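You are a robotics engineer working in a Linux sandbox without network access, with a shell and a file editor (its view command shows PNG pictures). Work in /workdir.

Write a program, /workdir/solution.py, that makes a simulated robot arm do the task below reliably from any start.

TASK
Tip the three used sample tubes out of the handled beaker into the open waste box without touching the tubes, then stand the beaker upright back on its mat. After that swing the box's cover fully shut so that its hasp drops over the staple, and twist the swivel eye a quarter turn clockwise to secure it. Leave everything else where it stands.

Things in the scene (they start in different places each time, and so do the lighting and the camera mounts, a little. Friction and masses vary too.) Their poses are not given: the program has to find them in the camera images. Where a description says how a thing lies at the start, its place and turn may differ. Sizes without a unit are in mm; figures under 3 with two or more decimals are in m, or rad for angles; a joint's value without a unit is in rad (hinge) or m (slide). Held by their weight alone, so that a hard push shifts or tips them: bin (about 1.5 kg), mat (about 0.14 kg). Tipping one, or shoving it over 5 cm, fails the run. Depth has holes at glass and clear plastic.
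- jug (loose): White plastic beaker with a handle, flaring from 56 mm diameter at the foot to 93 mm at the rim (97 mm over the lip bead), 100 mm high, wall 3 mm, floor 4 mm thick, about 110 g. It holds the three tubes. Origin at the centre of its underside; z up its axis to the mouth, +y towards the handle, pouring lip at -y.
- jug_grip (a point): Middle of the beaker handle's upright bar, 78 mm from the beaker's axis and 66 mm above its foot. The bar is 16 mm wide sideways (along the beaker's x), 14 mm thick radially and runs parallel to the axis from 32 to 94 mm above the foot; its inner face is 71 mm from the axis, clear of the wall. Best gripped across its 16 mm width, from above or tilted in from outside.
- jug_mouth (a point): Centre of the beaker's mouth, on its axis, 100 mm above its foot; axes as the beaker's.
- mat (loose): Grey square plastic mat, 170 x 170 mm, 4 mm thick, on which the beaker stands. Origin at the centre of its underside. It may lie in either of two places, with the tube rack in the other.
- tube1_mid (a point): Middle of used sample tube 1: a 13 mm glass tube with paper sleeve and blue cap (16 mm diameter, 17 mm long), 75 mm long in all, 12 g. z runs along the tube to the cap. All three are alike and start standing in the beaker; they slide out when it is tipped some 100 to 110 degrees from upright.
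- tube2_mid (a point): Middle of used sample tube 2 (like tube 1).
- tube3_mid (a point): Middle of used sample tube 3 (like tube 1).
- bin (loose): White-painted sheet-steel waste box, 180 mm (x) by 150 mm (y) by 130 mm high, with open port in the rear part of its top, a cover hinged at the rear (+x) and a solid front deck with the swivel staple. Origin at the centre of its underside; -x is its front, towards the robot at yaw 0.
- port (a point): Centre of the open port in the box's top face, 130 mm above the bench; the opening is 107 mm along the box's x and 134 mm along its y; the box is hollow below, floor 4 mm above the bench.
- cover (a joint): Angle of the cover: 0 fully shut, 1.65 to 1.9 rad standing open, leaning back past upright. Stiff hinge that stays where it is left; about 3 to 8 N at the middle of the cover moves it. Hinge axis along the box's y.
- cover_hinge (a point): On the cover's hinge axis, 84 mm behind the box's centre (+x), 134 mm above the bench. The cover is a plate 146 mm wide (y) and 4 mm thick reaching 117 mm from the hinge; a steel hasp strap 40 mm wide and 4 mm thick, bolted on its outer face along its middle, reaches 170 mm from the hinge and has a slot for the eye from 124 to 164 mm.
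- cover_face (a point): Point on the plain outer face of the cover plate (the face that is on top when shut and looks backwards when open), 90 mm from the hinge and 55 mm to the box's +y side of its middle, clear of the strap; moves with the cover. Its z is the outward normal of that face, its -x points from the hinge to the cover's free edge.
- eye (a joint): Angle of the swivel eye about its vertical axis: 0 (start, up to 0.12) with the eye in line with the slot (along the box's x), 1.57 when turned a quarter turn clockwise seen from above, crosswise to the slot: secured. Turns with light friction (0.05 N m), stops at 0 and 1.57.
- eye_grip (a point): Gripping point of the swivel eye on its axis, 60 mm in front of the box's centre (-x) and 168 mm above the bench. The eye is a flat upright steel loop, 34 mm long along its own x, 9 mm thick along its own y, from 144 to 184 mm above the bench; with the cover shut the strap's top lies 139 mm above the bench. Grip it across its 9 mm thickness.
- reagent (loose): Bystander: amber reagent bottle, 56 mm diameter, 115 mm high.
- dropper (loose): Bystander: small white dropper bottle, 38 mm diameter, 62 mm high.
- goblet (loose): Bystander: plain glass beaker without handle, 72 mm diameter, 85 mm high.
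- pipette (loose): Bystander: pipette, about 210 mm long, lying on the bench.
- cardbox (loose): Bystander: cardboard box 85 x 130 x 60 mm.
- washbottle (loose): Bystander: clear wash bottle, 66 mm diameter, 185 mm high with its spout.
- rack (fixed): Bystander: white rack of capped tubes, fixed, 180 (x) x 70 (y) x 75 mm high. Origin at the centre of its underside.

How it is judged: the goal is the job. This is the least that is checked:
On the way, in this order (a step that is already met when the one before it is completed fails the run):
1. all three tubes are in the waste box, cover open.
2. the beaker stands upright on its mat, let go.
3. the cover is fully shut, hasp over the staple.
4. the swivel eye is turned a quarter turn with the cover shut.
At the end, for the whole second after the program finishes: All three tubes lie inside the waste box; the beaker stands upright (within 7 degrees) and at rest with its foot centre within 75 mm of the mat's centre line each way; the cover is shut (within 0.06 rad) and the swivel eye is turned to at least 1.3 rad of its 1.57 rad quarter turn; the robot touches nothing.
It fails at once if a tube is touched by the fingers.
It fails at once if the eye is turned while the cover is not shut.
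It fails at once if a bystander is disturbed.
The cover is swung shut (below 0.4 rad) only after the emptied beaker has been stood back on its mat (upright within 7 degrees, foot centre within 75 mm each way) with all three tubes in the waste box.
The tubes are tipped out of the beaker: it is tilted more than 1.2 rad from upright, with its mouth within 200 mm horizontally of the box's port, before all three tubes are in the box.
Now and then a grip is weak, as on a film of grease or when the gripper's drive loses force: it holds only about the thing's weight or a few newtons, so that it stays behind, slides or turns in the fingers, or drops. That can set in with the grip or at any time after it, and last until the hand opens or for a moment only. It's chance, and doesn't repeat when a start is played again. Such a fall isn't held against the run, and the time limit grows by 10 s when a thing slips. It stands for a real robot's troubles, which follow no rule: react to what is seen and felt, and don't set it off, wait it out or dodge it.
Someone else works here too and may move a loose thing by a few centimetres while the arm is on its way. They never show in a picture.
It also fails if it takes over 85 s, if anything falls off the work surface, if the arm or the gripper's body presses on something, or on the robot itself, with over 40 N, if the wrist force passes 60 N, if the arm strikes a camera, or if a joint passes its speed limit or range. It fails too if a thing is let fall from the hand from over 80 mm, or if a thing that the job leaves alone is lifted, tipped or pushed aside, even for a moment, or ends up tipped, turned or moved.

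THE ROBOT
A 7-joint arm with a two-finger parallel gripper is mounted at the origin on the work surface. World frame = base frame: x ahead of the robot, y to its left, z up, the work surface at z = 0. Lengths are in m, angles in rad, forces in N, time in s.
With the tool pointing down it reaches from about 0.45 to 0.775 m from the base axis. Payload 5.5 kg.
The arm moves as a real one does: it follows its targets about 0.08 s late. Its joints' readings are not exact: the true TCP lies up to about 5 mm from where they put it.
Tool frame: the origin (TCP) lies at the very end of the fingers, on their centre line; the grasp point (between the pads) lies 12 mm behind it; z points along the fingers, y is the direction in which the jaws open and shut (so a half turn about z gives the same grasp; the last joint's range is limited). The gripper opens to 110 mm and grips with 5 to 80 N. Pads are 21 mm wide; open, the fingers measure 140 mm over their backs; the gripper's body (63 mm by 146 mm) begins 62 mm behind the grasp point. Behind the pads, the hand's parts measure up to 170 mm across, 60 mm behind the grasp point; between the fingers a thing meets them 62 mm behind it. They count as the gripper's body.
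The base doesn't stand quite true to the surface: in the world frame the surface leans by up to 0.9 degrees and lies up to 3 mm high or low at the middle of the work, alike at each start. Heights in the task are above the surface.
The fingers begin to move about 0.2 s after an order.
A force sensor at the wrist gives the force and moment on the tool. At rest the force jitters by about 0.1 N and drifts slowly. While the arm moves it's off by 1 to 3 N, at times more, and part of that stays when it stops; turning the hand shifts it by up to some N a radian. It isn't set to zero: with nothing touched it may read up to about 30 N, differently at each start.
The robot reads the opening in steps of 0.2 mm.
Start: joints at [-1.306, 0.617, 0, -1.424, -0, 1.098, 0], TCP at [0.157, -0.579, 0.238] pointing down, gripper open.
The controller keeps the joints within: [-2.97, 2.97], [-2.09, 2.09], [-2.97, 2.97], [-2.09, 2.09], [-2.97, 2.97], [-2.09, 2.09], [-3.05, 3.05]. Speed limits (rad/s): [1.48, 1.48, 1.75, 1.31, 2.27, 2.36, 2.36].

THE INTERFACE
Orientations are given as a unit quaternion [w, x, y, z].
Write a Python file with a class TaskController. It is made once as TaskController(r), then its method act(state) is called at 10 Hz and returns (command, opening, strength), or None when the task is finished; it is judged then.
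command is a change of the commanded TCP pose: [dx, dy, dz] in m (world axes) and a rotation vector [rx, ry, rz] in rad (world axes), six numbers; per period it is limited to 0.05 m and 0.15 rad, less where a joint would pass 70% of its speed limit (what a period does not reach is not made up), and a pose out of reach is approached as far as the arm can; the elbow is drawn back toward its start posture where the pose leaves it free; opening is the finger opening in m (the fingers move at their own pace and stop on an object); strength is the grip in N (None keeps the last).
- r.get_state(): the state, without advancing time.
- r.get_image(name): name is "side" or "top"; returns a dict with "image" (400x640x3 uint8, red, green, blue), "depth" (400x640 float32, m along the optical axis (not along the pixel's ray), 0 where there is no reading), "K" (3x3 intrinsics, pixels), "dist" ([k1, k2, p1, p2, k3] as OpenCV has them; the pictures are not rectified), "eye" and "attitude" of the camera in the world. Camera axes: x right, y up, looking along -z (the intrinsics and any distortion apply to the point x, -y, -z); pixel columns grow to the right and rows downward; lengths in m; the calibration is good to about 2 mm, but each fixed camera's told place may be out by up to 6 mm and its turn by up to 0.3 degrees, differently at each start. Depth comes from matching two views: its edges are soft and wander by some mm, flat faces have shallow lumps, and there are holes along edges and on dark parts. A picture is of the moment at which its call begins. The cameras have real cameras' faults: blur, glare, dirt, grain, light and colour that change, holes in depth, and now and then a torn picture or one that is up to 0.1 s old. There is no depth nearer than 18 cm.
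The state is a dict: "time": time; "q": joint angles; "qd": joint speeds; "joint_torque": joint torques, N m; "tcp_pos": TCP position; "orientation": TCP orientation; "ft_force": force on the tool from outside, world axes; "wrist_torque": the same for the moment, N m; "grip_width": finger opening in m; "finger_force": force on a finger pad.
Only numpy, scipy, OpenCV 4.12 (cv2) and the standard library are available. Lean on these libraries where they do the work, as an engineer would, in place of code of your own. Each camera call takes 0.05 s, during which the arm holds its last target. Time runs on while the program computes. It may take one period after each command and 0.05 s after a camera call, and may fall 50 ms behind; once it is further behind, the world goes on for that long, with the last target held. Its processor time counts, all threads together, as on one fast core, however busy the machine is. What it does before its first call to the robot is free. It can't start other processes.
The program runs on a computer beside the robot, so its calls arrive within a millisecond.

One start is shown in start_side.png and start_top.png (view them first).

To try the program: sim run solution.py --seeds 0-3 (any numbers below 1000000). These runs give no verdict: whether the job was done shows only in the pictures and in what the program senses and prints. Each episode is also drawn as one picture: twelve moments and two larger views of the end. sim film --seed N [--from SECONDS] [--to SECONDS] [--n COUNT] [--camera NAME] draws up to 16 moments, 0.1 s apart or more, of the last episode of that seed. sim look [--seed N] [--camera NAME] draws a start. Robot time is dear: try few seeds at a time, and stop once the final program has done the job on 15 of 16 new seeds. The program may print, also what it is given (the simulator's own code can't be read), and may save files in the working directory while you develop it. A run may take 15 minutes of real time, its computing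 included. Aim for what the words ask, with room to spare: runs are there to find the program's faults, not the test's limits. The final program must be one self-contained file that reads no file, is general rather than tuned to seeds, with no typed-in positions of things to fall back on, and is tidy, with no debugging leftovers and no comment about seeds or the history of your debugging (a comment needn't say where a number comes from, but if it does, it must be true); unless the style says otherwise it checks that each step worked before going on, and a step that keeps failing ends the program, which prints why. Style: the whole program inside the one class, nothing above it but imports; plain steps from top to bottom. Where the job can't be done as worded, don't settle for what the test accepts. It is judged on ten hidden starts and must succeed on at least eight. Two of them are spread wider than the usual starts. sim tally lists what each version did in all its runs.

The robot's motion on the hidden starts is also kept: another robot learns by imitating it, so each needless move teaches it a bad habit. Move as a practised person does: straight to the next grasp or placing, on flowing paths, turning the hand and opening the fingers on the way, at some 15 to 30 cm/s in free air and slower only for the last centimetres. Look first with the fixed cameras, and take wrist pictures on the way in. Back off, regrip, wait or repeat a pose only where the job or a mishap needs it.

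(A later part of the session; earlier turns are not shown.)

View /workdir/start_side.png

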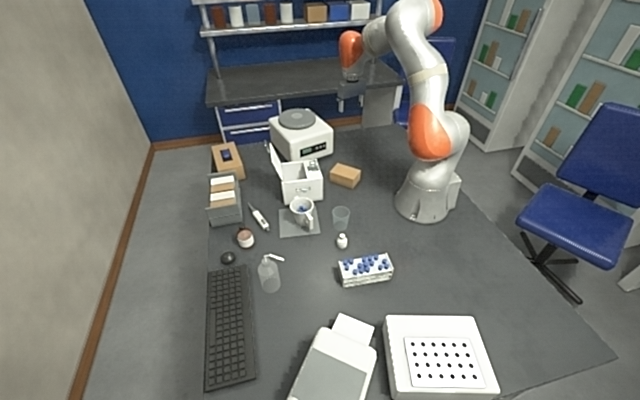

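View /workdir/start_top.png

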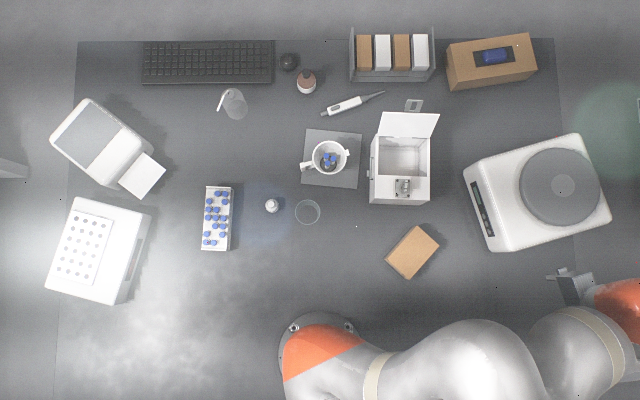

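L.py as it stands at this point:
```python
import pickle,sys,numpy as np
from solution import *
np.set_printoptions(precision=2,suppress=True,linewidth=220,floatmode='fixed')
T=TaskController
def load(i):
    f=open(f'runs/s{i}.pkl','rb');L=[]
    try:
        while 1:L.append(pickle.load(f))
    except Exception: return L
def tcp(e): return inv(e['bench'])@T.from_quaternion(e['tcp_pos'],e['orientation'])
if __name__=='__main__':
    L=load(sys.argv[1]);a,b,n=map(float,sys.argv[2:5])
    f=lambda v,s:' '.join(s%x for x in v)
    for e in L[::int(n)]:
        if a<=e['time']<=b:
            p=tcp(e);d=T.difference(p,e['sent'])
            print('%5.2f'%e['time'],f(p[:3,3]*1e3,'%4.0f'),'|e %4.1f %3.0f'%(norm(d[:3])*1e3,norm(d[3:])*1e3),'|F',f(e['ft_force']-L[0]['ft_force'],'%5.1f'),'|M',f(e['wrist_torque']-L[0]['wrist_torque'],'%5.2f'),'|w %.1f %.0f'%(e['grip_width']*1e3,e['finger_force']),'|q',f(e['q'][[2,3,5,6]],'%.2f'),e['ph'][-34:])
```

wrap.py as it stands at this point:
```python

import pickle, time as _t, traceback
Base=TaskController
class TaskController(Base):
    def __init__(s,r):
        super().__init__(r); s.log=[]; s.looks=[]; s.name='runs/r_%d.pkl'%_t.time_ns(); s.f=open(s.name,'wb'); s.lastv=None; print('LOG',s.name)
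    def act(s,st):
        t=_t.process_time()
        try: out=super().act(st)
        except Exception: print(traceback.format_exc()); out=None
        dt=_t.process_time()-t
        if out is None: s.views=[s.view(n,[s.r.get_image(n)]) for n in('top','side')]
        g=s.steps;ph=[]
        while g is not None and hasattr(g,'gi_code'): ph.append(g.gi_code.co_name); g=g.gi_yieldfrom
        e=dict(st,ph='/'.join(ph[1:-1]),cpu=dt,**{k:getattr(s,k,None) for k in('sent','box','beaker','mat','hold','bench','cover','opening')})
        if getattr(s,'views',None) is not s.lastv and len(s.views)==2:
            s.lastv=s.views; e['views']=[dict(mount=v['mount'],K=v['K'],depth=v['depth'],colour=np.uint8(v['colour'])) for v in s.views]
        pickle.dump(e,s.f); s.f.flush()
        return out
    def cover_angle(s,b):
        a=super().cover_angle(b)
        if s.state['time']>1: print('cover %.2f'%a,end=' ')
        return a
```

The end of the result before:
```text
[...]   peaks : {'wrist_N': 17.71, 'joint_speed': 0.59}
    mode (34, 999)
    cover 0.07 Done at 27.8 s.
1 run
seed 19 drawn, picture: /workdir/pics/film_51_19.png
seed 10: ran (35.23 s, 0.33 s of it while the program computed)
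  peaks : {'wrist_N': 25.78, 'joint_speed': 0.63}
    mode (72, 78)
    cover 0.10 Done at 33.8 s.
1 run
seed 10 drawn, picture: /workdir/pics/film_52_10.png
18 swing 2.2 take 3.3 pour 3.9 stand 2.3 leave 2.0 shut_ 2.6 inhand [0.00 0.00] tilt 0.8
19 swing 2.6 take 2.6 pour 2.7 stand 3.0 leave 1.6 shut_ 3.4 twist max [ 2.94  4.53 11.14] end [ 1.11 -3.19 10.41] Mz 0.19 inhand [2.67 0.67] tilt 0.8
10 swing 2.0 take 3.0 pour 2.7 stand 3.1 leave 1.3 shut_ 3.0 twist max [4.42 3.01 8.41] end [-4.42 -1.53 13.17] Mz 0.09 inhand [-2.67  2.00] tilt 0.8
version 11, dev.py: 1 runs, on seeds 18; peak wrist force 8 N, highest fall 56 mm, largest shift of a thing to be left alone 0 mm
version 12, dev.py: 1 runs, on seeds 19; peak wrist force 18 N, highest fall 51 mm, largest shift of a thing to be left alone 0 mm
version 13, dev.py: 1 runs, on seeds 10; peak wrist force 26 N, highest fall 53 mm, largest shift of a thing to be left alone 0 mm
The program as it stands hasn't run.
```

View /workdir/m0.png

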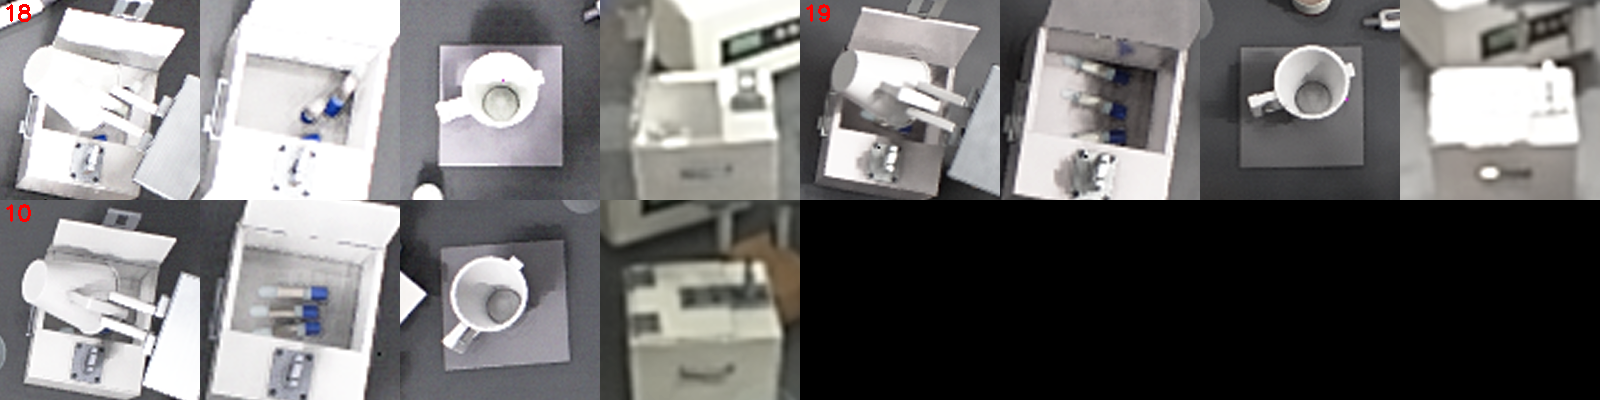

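```bash
cd /workdir; sed -i "s/depth=v\['depth'\],colour=np.uint8(v\['colour'\]))/depth=cv2.imencode('.png',np.uint16(v['depth']*1000),[cv2.IMWRITE_PNG_COMPRESSION,0])[1] if 0 else np.float16(v['depth']),colour=cv2.imencode('.jpg',np.uint8(v['colour']))[1])/" wrap.py
python3 - <<'E'
s=open('L.py').read()
s=s.replace("    except Exception: return L","""    except Exception: pass
    for e in L:
        for v in e.get('views',[]):
            if v['colour'].ndim<3: v['colour']=cv2.imdecode(v['colour'],1);v['depth']=np.float32(v['depth'])
    return L""");open('L.py','w').write(s)
E
python3 L.py 19 9 18 4 | cut -c1-92,120-; python3 L.py 10 4.8 23 5 | cut -c1-92,120-; wc solution.py; grep -o 'def [a-z_]*' solution.py | sort | uniq -d
```

```bash
cd /workdir; sed -n 1,420p solution.py
```

```text
 9.41  530 -123  250 |e 16.3 146 |F   0.9   1.3  -1.4 |M -0.51  0.51  0.03 |w 15.5 75 |q 0.1ker/pour/move
 9.96  524 -155  253 |e  7.0  48 |F   0.5   0.7  -1.4 |M -0.96  0.58  0.04 |w 15.5 75 |q 0.1ker/pour/move
10.41  516 -180  248 |e 18.0 128 |F   1.5   1.8  -0.4 |M -1.04  0.64  0.08 |w 16.1 75 |q 0.2ker/pour/move
10.86  508 -216  236 |e 14.7 115 |F   0.2   0.1  -1.8 |M -1.46  0.76  0.06 |w 16.1 75 |q 0.2ker/pour/move
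11.26  502 -240  227 |e  1.4  14 |F  -0.1  -0.4  -0.2 |M -1.54  0.77  0.06 |w 16.0 75 |q 0.3ker/pour/settle
11.76  502 -240  227 |e  8.2  66 |F   0.7  -1.2  -1.9 |M -1.65  0.81  0.03 |w 16.0 75 |q 0.3ker/pour/move
12.16  509 -208  238 |e 25.0 184 |F   0.1  -0.1  -0.5 |M -1.37  0.70  0.04 |w 16.0 75 |q 0.3ker/pour/move
12.56  520 -160  251 |e 17.2 139 |F   1.0   0.5  -0.8 |M -0.93  0.61  0.04 |w 16.0 75 |q 0.3ker/pour/move
12.96  528 -126  251 |e 10.8 108 |F   0.4   0.4  -1.0 |M -0.47  0.50  0.04 |w 16.0 75 |q 0.2ker/pour/move
13.36  534 -101  244 |e 17.2 104 |F  -0.0   0.4  -0.9 |M -0.06  0.42  0.04 |w 16.0 75 |q 0.1ker/stand_beaker/move
13.76  548  -53  232 |e 29.9 104 |F  -0.0   0.5  -1.8 |M  0.34  0.35  0.03 |w 16.0 75 |q -0.aker/stand_beaker/move
14.16  569   17  216 |e 41.2 143 |F   0.9  -0.2  -1.5 |M  0.71  0.31  0.03 |w 16.0 75 |q -0.aker/stand_beaker/move
14.56  595  105  194 |e 28.7  80 |F  -0.1   2.2  -2.2 |M  1.26  0.31  0.07 |w 16.0 75 |q -0.aker/stand_beaker/move
15.06  602  129  141 |e 20.0   2 |F   0.7   0.7   0.8 |M  1.23  0.30  0.04 |w 16.0 75 |q -0.stand_beaker/set_down/move
15.46  602  129   97 |e 16.8   0 |F   0.2   0.2  -2.2 |M  1.32  0.34  0.02 |w 16.0 75 |q -0.stand_beaker/set_down/move
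15.86  602  129   71 |e  1.3   0 |F   0.0   0.4  -1.6 |M  1.32  0.33  0.02 |w 16.0 75 |q -0.nd_beaker/set_down/release
16.26  602  129   72 |e 19.9   0 |F  -0.3   0.9  -2.0 |M  1.19  0.31  0.02 |w 48.8 0 |q -0.2ker/move
16.66  603  129  153 |e 44.3   0 |F   1.0   1.4  -0.9 |M  1.15  0.27  0.03 |w 50.0 0 |q -0.3ker/look
17.16  608  107  223 |e 36.0 162 |F  -0.1   1.6   0.6 |M  1.08  0.28  0.03 |w 24.0 0 |q -0.2r/move
17.56  627   29  236 |e 28.7 132 |F  -0.9  -1.1  -0.7 |M  0.74  0.29 -0.04 |w 0.5 0 |q -0.18/move
17.96  642  -32  246 |e 27.5 125 |F   0.1  -0.5  -0.0 |M  0.50  0.20 -0.05 |w 0.5 0 |q -0.04/move
 5.13  541  419  184 |e 31.0   0 |F  -1.3   0.1  -0.2 |M  0.29  0.04 -0.04 |w 50.0 0 |q 0.16er/take_beaker/move
 5.73  534  429  125 |e 14.4  94 |F   0.0   0.2  -0.4 |M  0.15  0.04 -0.04 |w 50.0 0 |q 0.14aker/lift_by_handle/move
 6.23  526  442   82 |e 12.8   1 |F  -0.5  -0.3  -0.6 |M -0.04  0.00 -0.03 |w 50.0 0 |q 0.14aker/lift_by_handle/move
 6.73  526  442   66 |e  0.2   0 |F   0.3   0.4   0.3 |M  0.00 -0.05 -0.03 |w 24.0 0 |q 0.11ker/lift_by_handle/close
 7.23  526  442   73 |e 11.6   0 |F   0.2  -0.7  -2.0 |M  0.07  0.03 -0.03 |w 15.7 75 |q 0.0eaker/lift_by_handle/move
 7.83  523  440   99 |e 10.8 114 |F   0.6  -0.1  -0.9 |M  0.10  0.01 -0.02 |w 15.7 75 |q 0.0ker/take_beaker/move
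 8.33  487  418   95 |e 17.0 182 |F  -0.7  -0.0  -0.9 |M  0.16  0.03 -0.02 |w 15.7 75 |q 0.1ker/take_beaker/move
 8.83  460  402   75 |e  7.6   4 |F  -0.9  -0.6  -2.2 |M  0.20  0.08 -0.04 |w 15.7 75 |q 0.2take_beaker/set_down/move
 9.33  460  401   66 |e  0.1   1 |F   0.1  -1.3  -0.2 |M  0.16 -0.03 -0.05 |w 39.7 0 |q 0.17er/take_beaker/look
 9.93  462  400   66 |e  1.7 152 |F  -0.1  -1.4  -0.0 |M  0.26  0.17 -0.07 |w 50.0 0 |q 0.02aker/lift_by_handle/move
10.43  465  397   69 |e  1.6 132 |F   0.4  -1.6  -0.6 |M  0.66  0.78 -0.19 |w 50.0 0 |q -0.3eaker/lift_by_handle/move
10.93  467  396   70 |e  0.4   1 |F   0.5  -1.2   0.3 |M  0.81  0.95 -0.25 |w 50.0 0 |q -0.4aker/lift_by_handle/close
11.43  467  396   73 |e  8.2   1 |F   0.3  -1.1  -1.8 |M  1.01  1.19 -0.26 |w 15.7 75 |q -0.beaker/lift_by_handle/move
12.03  468  397  103 |e 22.1   0 |F   0.8  -0.6  -3.6 |M  1.02  1.27 -0.27 |w 15.7 75 |q -0.aker/pour/move
12.53  469  370  186 |e 43.6  98 |F  -0.4  -0.8  -1.1 |M  1.01  1.09 -0.18 |w 15.7 75 |q -0.aker/pour/move
13.03  479  237  199 |e 48.2 111 |F  -0.0   0.1  -2.0 |M  0.98  0.79 -0.15 |w 15.7 75 |q -0.aker/pour/move
13.63  488  107  207 |e 27.8  64 |F  -0.5   1.3  -1.6 |M  1.03  0.53 -0.08 |w 15.7 75 |q -0.aker/pour/move
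14.23  492   43  214 |e 13.5 118 |F   0.9  -0.2  -3.4 |M  0.73  0.37 -0.07 |w 15.7 75 |q -0.aker/pour/move
14.78  489   14  240 |e 11.0 119 |F  -0.6   0.9  -3.1 |M -0.00  0.46 -0.07 |w 15.7 75 |q -0.aker/pour/move
15.33  484  -18  250 |e 15.7 141 |F  -0.7   0.9  -1.8 |M -0.59  0.56 -0.05 |w 15.7 75 |q -0.aker/pour/move
15.88  478  -64  250 |e 18.0 132 |F   0.9   0.0  -1.4 |M -1.13  0.60 -0.06 |w 15.7 75 |q -0.aker/pour/move
16.48  471 -110  236 |e 14.8 115 |F   0.6   0.7  -0.8 |M -1.39  0.62 -0.04 |w 15.7 75 |q -0.aker/pour/move
16.98  468 -135  226 |e  0.0   2 |F   0.2   0.2  -0.7 |M -1.43  0.61 -0.06 |w 15.7 75 |q 0.0ker/pour/settle
17.58  469 -124  230 |e 19.8 153 |F   0.8  -0.3  -2.2 |M -1.43  0.60 -0.05 |w 15.7 75 |q 0.1ker/pour/move
18.08  478  -64  250 |e 19.3 149 |F   0.2   0.3  -0.7 |M -1.08  0.55 -0.06 |w 15.7 75 |q 0.1ker/pour/move
18.58  484  -18  251 |e 10.6 105 |F  -0.4   1.2  -1.7 |M -0.58  0.51 -0.06 |w 15.7 75 |q 0.1ker/pour/move
19.08  488   18  242 |e 29.2 104 |F   0.2   0.5  -1.5 |M -0.13  0.47 -0.09 |w 15.7 75 |q 0.0ker/stand_beaker/move
19.58  484  122  227 |e 44.1 124 |F  -0.1   0.5  -1.2 |M  0.27  0.57 -0.09 |w 15.7 75 |q -0.aker/stand_beaker/move
20.08  477  253  209 |e 48.0 134 |F  -0.4  -1.6  -3.1 |M  0.65  0.80 -0.16 |w 16.0 75 |q -0.aker/stand_beaker/move
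20.58  470  378  184 |e 29.2  48 |F  -0.5  -0.6   0.2 |M  0.97  1.08 -0.20 |w 15.7 75 |q -0.aker/stand_beaker/move
21.18  470  393  118 |e 18.5   1 |F   0.2  -1.3  -1.5 |M  0.97  1.14 -0.26 |w 15.7 75 |q -0.stand_beaker/set_down/move
21.68  470  394   74 |e  3.9   0 |F   0.2  -0.5  -1.9 |M  0.97  1.14 -0.26 |w 15.7 75 |q -0.stand_beaker/set_down/move
22.18  470  394   72 |e 20.0   0 |F   1.0  -1.6  -1.6 |M  0.84  1.00 -0.26 |w 48.8 0 |q -0.2ker/move
22.73  470  394  182 |e 31.4  14 |F   1.2  -1.1  -2.4 |M  0.87  1.05 -0.26 |w 50.0 0 |q -0.2r/move
  962  5546 49817 solution.py
def room
```

```text
from collections import deque
from itertools import product

import cv2
import numpy as np
from numpy.linalg import inv, norm
from scipy.spatial.transform import Rotation


class TaskController:
    """Empties the beaker into the waste box, stands it back, shuts the box and secures it.

    Poses are 4x4 matrices in the bench frame: the world frame levelled on the measured work surface.
    The steps are generators that yield one robot command per control period.
    """

    class Failed(Exception):
        """A step could not be done."""

    class Lost(Exception):
        """The beaker is not where it should be."""

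    class Sagged(Exception):
        """The grip has given way and let the beaker turn in the fingers."""

    PERIOD = 0.1
    LAG = 0.075
    TRIES = 4
    FAST, SLOW = 0.28, 0.08
    JOINT_SPEEDS = np.array([1.48, 1.48, 1.75, 1.31, 2.27, 2.36, 2.36])
    SHOULDER, UPPER_ARM, FOREARM, HAND = 0.36, 0.42, 0.40, 0.2835
    WRIST_NEAREST, WRIST_FARTHEST = 0.42, 0.785      # from the shoulder
    SENSOR_ARM = 0.25                                # lever from the pads to where the moment is taken
    MAT_TOP = 0.004
    BEAKER_WEIGHT = 1.1
    HINGE = np.array([0.084, 0.0, 0.134])            # in the box's frame
    HANDLE = np.array([0.0, 0.076, 0.074])           # where the pads go, in the beaker's frame
    CELL, MAP_X, MAP_Y = 0.005, (0.2, 0.9), (-0.6, 0.6)

    def __init__(self, r):
        self.r = r
        self.cameras = {}
        self.bench = np.eye(4)
        self.opening, self.strength = 0.05, 70.0
        self.carrying, self.loaded = False, True
        self.weak_periods = 0
        self.steps = self.job()

    def act(self, state):
        self.state = state
        try:
            return next(self.steps, None)
        except self.Failed as reason:
            print(f"Stopped at {state['time']:.1f} s: {reason}")
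            return None

    # ------------------------------------------------------------------ the job

    def job(self):
        self.survey()
        yield from self.swing_over_box()
        for _ in self.attempts("the beaker does not end up empty and on its mat"):
            try:
                yield from self.empty_beaker()
                yield from self.leave_beaker()
            except self.Lost:
                print("The beaker is not where it should be.")
                yield from self.search_beaker()
            self.loaded = self.sees_tubes()
            if not self.loaded and max(abs(inv(self.mat) @ self.beaker)[:2, 3]) < 0.06:
                break
        for _ in self.attempts("a tube lies outside the waste box and may not be touched"):
            if not self.sees_spill():
                break
            yield from self.look()
        yield from self.shut_cover()
        yield from self.turn_eye()
        print(f"Done at {self.state['time']:.1f} s.")

    def attempts(self, reason):
        """Count the tries of a step, and end the program if they run out."""
        yield from range(self.TRIES)
        raise self.Failed(reason)

    def survey(self):
        """Find the beaker, the box, the mat and whatever stands in the way."""
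        for _ in self.attempts("the beaker, the waste box and the mat are not all in sight"):
            shots = {name: [self.r.get_image(name) for _ in range(3)] for name in ("top", "side")}
            self.level_cameras(shots)
            self.views = [self.view(name, taken) for name, taken in shots.items()]
            self.beaker = self.find_beaker()
            if self.beaker is not None:
                self.align_cameras()
                self.box, self.mat = self.find_box(), self.find_mat(self.beaker)
                if self.box is not None and self.mat is not None:
                    break
        self.cover = self.cover_angle(self.box)
        self.first_view = self.views[0]
        self.measure_depth_bias()
        self.map_obstacles()
        self.sent = self.lead = self.tcp(self.state)
        self.trail = deque([self.lead] * 4, maxlen=4)

    def swing_over_box(self, aside=0.0):
        """Carry the hand to a point above the box, higher than its open cover."""
        over = self.between(self.lead, self.beaker @ self.grip(0.4), 0.6)
        over[:3, 3] = self.apply(self.box, (-0.03, aside, 0.325))
        yield from self.move(over)

    def empty_beaker(self):
        try:
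            yield from self.take_beaker()
            if self.loaded:
                yield from self.pour()
            yield from self.stand_beaker()
        except self.Sagged:
            print("The grip has given way.")
            yield from self.right_beaker()

    def take_beaker(self):
        """Lift the beaker by its handle, with a grip that the arm can pour with."""
        self.opening = 0.05
        tilt, can_pour = self.choose_tilt()
        yield from self.move(self.raised(self.beaker @ self.grip(tilt), 0.15))
        yield from self.move(self.raised(self.beaker @ self.grip(tilt), 0.06), 0.2)
        for _ in self.attempts("the beaker cannot be lifted with a grip fit for pouring"):
            yield from self.look()
            if self.track_beaker():
                tilt, can_pour = self.choose_tilt()
                grasp = self.beaker @ self.grip(tilt)
                yield from self.move(self.raised(grasp, self.lead[2, 3] - grasp[2, 3]), 0.15)
            if (yield from self.lift_by_handle(tilt)):
                if can_pour or not self.loaded:
                    self.carrying = True
                    return
                # Too cramped here for a pouring grip: shift the beaker into the clear on its mat first.
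                spot = self.choose_spot(self.grip(0.8))
                yield from self.move(self.raised(spot @ self.hold, 0.025), 0.15)
                yield from self.set_down(spot)
                tilt, can_pour = self.choose_tilt()

    def lift_by_handle(self, tilt):
        """Grip the handle and lift a little. Returns whether the beaker came along; if not, it is let go again."""
        self.hold = self.grip(tilt)
        grasp = self.beaker @ self.hold
        if (yield from self.move(grasp, 0.12, stop=True, limit=7)):
            unloaded = self.state["wrist_torque"]
            yield from self.close(75)
        if not 0.012 < self.state["grip_width"] < 0.02:
            print("The fingers missed the handle.")
            yield from self.release()
            yield from self.move(self.raised(grasp, 0.07), 0.15, stop=True)
            return False
        yield from self.move(self.raised(grasp, 0.03), self.SLOW)
        yield from self.move(self.raised(grasp, 0.034))
        moment = (self.state["wrist_torque"] - unloaded) @ grasp[:3, 1]
        expected = self.BEAKER_WEIGHT * (self.HANDLE[1] + self.SENSOR_ARM * np.sin(tilt))
        if self.state["finger_force"] > 0.2 * self.strength and moment > 0.6 * expected - 0.03:
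            yield from self.look()
            surface, lifted = self.beaker_surface(), self.views[0]["hand"] @ inv(self.hold)
            if self.support(lifted, surface) > self.support(self.beaker, surface) - 0.05:
                self.trim(lifted)
                return True
        print("The grip does not carry the beaker.")
        yield from self.move(grasp, self.SLOW, stop=True, limit=8)
        yield from self.release()
        return False

    def pour(self):
        """Carry the beaker to the port, tip it until the tubes slide out, and tip it back."""
        start = self.pour_path()[0]
        yield from self.move(self.carry_pose(self.beaker, start))
        way = norm(start[:3, 3] - self.lead[:3, 3])
        if way > 0.12:
            yield from self.move(self.between(self.lead, start, 1 - 0.05 / way))
        for stage, turn in enumerate((1.1, 1.1, 1.0, 1.0, 0.8, 0.6, 0.6)):
            if stage < 2 or self.box_has_moved():
                yield from self.look()
                self.track_box()
                yield from self.check_hold()
                path = self.pour_path()
                if stage > 2:
                    yield from self.move(path[stage - 1])
            yield from self.move(path[stage], 0.16, turn)
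        yield from self.settle(2)
        yield from self.look()
        mat = self.find_mat(self.mat)
        self.mat = self.mat if mat is None else mat
        yield from self.check_hold()
        self.loaded = False
        for pose in path[-2:0:-1]:
            yield from self.move(pose)

    def stand_beaker(self):
        """Carry the beaker back and stand it on its mat."""
        spot = self.choose_spot(self.hold)
        yield from self.move(self.carry_pose(spot, self.lead))
        yield from self.move(self.raised(spot @ self.hold, 0.06), 0.2)
        yield from self.look()
        yield from self.check_hold()
        yield from self.set_down(spot)

    def set_down(self, spot):
        self.carrying = False
        if (yield from self.move(self.raised(spot @ self.hold, 0.012), 0.13, limit=8)):
            yield from self.move(spot @ self.hold, 0.05, stop=True, limit=6)
        yield from self.release()
        self.beaker = spot

    def leave_beaker(self):
        """Lift the hand away, and check on the way up that the beaker stands."""
        yield from self.move(self.raised(self.lead, 0.15))
        yield from self.look()
        self.track_beaker()

    def check_hold(self):
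        """If the latest pictures show the beaker turned in the fingers, stop and make sure."""
        if self.seen_hold()[1]:
            yield from self.settle()
            yield from self.look()
            if self.seen_hold()[1]:
                raise self.Sagged

    def right_beaker(self):
        """Take a sagged beaker to its mat, touch its foot's edge down and roll it upright in a light grip."""
        self.carrying = False
        tilt = self.tilt_of(self.hold)
        spot = self.choose_spot(self.hold, leaning=True)
        if norm((self.lead - spot @ self.hold)[:2, 3]) > 0.08:
            yield from self.move(self.raised(self.lead, 0.29 - self.lead[2, 3]), 0.2)
            beside = self.apply(inv(self.box), self.lead[:3, 3])[1]
            if beside < 0.17:
                clear = self.between(self.lead, spot @ self.hold, 0.5)
                clear[:3, 3] = self.apply(self.box, (0, 0.18, 0.29))
                yield from self.move(clear, 0.2)
            yield from self.move(self.raised(spot @ self.hold, 0.2), 0.2)
        self.strength = 14
        for _ in range(2):
            yield from self.move(self.raised(spot @ self.grip(tilt), 0.09), 0.2)
            yield from self.settle(1)
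            if self.state["grip_width"] < 0.008:
                raise self.Lost
            yield from self.look()
            self.hold = self.seen_hold()[0]
            held = self.tilt_of(self.hold)
            tilt, before = np.clip(held - 1.15, min(held, tilt), 1.0), tilt
            if abs(tilt - before) < 0.15:
                break
        pads = self.apply(self.hold, (0, 0, -0.012)) + (0, 0.028, 0)

        def hand(lean, height):
            place = self.apply(self.pose((0, -0.028, height), "x", lean), pads)
            return spot @ self.pose(place - self.HANDLE) @ self.grip(tilt)

        yield from self.move(hand(held - tilt, 0.01), self.SLOW)
        yield from self.move(hand(held - tilt, -0.005), 0.03)
        self.strength = 5
        for share in np.linspace(1, 0, 16):
            yield from self.move(hand(share * (held - tilt), -0.006 * min(1, 3 * share)), self.SLOW)
        yield from self.settle()
        yield from self.release()
        self.beaker = spot

    def search_beaker(self):
        """Take the arm out of the cameras' way and find the beaker afresh."""
        self.opening = 0.05
        yield from self.move(self.raised(self.lead, 0.32 - self.lead[2, 3]))
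        yield from self.swing_over_box(-0.1)
        yield from self.settle()
        for _ in self.attempts("the beaker is not standing upright anywhere in sight"):
            yield from self.look()
            seen = self.find_beaker()
            if seen is not None:
                self.beaker = seen
                return

    def shut_cover(self):
        """Push the strap over with the closed fingertips, and down until the cover is felt to seat."""
        self.opening, self.strength = 0.0, 40
        for _ in self.attempts("the cover does not shut"):
            self.track_box()
            yield from self.move(self.behind_cover(0.11))
            yield from self.look()
            self.track_box()
            yield from self.move(self.behind_cover(0.07), 0.2)
            yield from self.move(self.behind_cover(0), 0.2)
            yield from self.look()
            self.track_box()
            for stage, angle in enumerate(np.linspace(np.pi / 2, 0.05, 9)):
                if stage in (3, 6) and self.box_has_moved():
                    yield from self.look()
                    self.track_box()
                self.cover = angle
                radius = np.interp(angle, (0.3, np.pi / 2), (0.092, 0.128))
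                fingertips = self.apply(self.pose(self.HINGE, "y", angle), (-radius, 0, 0.005)) + (0.0105, 0, 0)
                if not (yield from self.move(self.over_box(fingertips), 0.14 if angle > 0.1 else 0.07, limit=20)):
                    break
            yield from self.settle()
            seated = (yield from self.press(0.011, 6)) and self.lead[2, 3] < 0.147
            yield from self.look()
            self.cover = self.cover_angle(self.box)
            if seated and self.cover < 0.3:
                self.cover = 0.0
                return
            print("The cover has not seated.")
            yield from self.move(self.raised(self.lead, 0.05))
            yield from self.move(self.over_box((-0.02, 0.1, 0.29)))

    def turn_eye(self):
        """Grip the eye and turn it. Jaws that are still as narrow as the eye show that it has come along."""
        self.opening = 0.045
        angle = 0.06
        yield from self.move(self.raised(self.lead, 0.018), 0.06)
        self.track_box()
        for _ in self.attempts("the eye does not turn"):
            grasp = self.over_box((-0.06, 0, 0.158))
            yield from self.move(grasp @ self.pose(angles=angle), 0.1, stop=True, limit=15)
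            if self.box_has_moved():
                yield from self.look()
                if self.track_box():
                    continue
            zero = self.state["wrist_torque"]
            yield from self.close(18)
            yield from self.twist(1.57 - angle, zero)
            width = self.state["grip_width"]
            yield from self.release()
            if 0.006 < width < 0.0115:
                break
            print("The eye has not followed the fingers.")
            angle = np.interp(width, (0.009, 0.035), (1.56, 0.5)) if width > 0.006 else 0.06
        yield from self.move(self.raised(self.lead, 0.06), 0.2, stop=True)

    # ------------------------------------------------------------------ planning

    def grip(self, tilt):
        """The tool on the handle, tilted in from outside, in the beaker's frame."""
        return self.pose(self.HANDLE, "zx", (-np.pi / 2, np.pi - tilt)) @ self.pose((0, 0, 0.012))

    @staticmethod
    def tilt_of(hold):
        return np.arctan2(-hold[1, 2], -hold[2, 2])

    def over_box(self, point):
        """The tool at a point of the box's frame, jaws along its y, pointing as straight down as reach allows."""
        for lean in sorted(np.arange(-12, 21) * 0.03, key=abs):
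            pose = self.box @ self.pose(point, "y", np.pi - lean)
            if self.joint_room(pose) > 0:
                return pose
        raise self.Failed("the box is out of reach")

    def behind_cover(self, aside):
        """The tool behind the open cover's strap, or some way to its +y side."""
        return self.over_box((self.HINGE[0] + 0.04 - 0.17 * min(np.cos(self.cover), 0), aside, 0.265))

    def carry_pose(self, spot, far_end):
        """The tool above a spot, so high that the beaker clears everything on a straight way to or from the far end."""
        way = far_end[:2, 3] - spot[:2, 3]
        offsets = self.obstacles[:, :2] - spot[:2, 3]
        share = np.clip(offsets @ way / (way @ way), 0, 0.6)
        passed = norm(offsets - share[:, None] * way, axis=1) < 0.075
        heights = (self.obstacles[:, 2] + 0.03 - 0.12 * share) / (1 - share)
        return self.raised(spot @ self.hold, min(heights[passed].max(initial=0.12), 0.25))

    def choose_tilt(self):
        """A tilt of the grip that has room at the handle, and whether the arm can pour with it."""
        def room(tilt):
            return self.room_above(self.beaker @ self.grip(tilt))

        if not -1.0 < self.yaw(self.beaker) < 1.7:
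            raise self.Failed("the beaker's handle points where the arm cannot take it")
        for wanted in (0.025, 0.014):
            for tilt in (0.8, 0.7, 0.9, 0.6, 1.0, 0.5, 0.4):
                if room(tilt) > wanted and self.plan_pour(self.grip(tilt))[0] > 0.018:
                    return tilt, True
        return max((0.6, 0.4, 0.2, 0.0, -0.15), key=lambda tilt: min(room(tilt), 0.022)), False

    def choose_spot(self, hold, leaning=False):
        """A pose for the beaker on the mat, as central as room for the hand, and for a leaning beaker's mouth, allows."""
        def spot(x, y, yaw):
            return self.pose(self.apply(self.mat, (x, y, self.MAT_TOP)), "z", yaw)

        def merit(candidate):
            x, y, yaw = candidate
            hand = spot(*candidate) @ hold
            room = min(self.room_above(hand, near), 0.03) + min(self.joint_room(hand), 0)
            if leaning:
                room = min(room, norm(near - self.apply(spot(*candidate), (0, -0.1, 0.06)), axis=1).min() - 0.04)
            return room - 0.15 * np.hypot(x, y) - 0.006 * abs(yaw - 0.3)

        near = self.obstacles[norm(self.obstacles - self.mat[:3, 3], axis=1) < 0.45]
        near = np.vstack([near, self.apply(self.box, self.box_surface())])
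        offsets = (0, -0.035, 0.035)
        return spot(*max(product(offsets, offsets, (0.0, 0.3, 0.6, 0.9)), key=merit))

    def pour_path(self):
        room, path = self.plan_pour(self.hold)
        if room <= 0:
            raise self.Failed("the arm has no room to tip the beaker over the box")
        return path

    def plan_pour(self, hold):
        """Tool poses that tip the beaker into the port from its +y side, and the room that they leave.

        The heading of the pour and the beaker's spin about its own axis are varied to keep
        the hand off the open cover and the arm inside its joint ranges.
        """
        tips = (0.35, 0.8, 1.15, 1.45, 1.7, 1.9, 2.1)
        rims = ((0.055, 0.205), (0.04, 0.185), (0.034, 0.163), (0.028, 0.145), (0.022, 0.129), (0.02, 0.117), (0.02, 0.112))
        near = (self.obstacles[:, 2] > 0.12) & (norm(self.obstacles - self.box[:3, 3], axis=1) < 0.5)
        obstacles = np.vstack([self.obstacles[near], self.apply(self.box, self.box_surface())])
        best = (-np.inf, None)
        for first, last, heading in ((min(spin, cap), spin, heading) for cap in (0.6, 0.0, -0.25)
                                     for heading in (0.0, -0.15, 0.15) for spin in (0.3, 0.15, 0.5)):
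            room, path = np.inf, []
            for tip, (y, z) in zip(tips[::-1], rims[::-1]):
                rim = self.box @ self.pose((0.028, y, z), "xz", (tip, heading))
                hand = rim @ self.pose((0, 0.048, -0.1), "z", np.interp(tip, (0.8, 1.7), (first, last))) @ hold
                room = min(room, 0.025 + self.joint_room(hand) * 5)
                if room > best[0]:
                    room = min(room, self.room(hand, obstacles))
```

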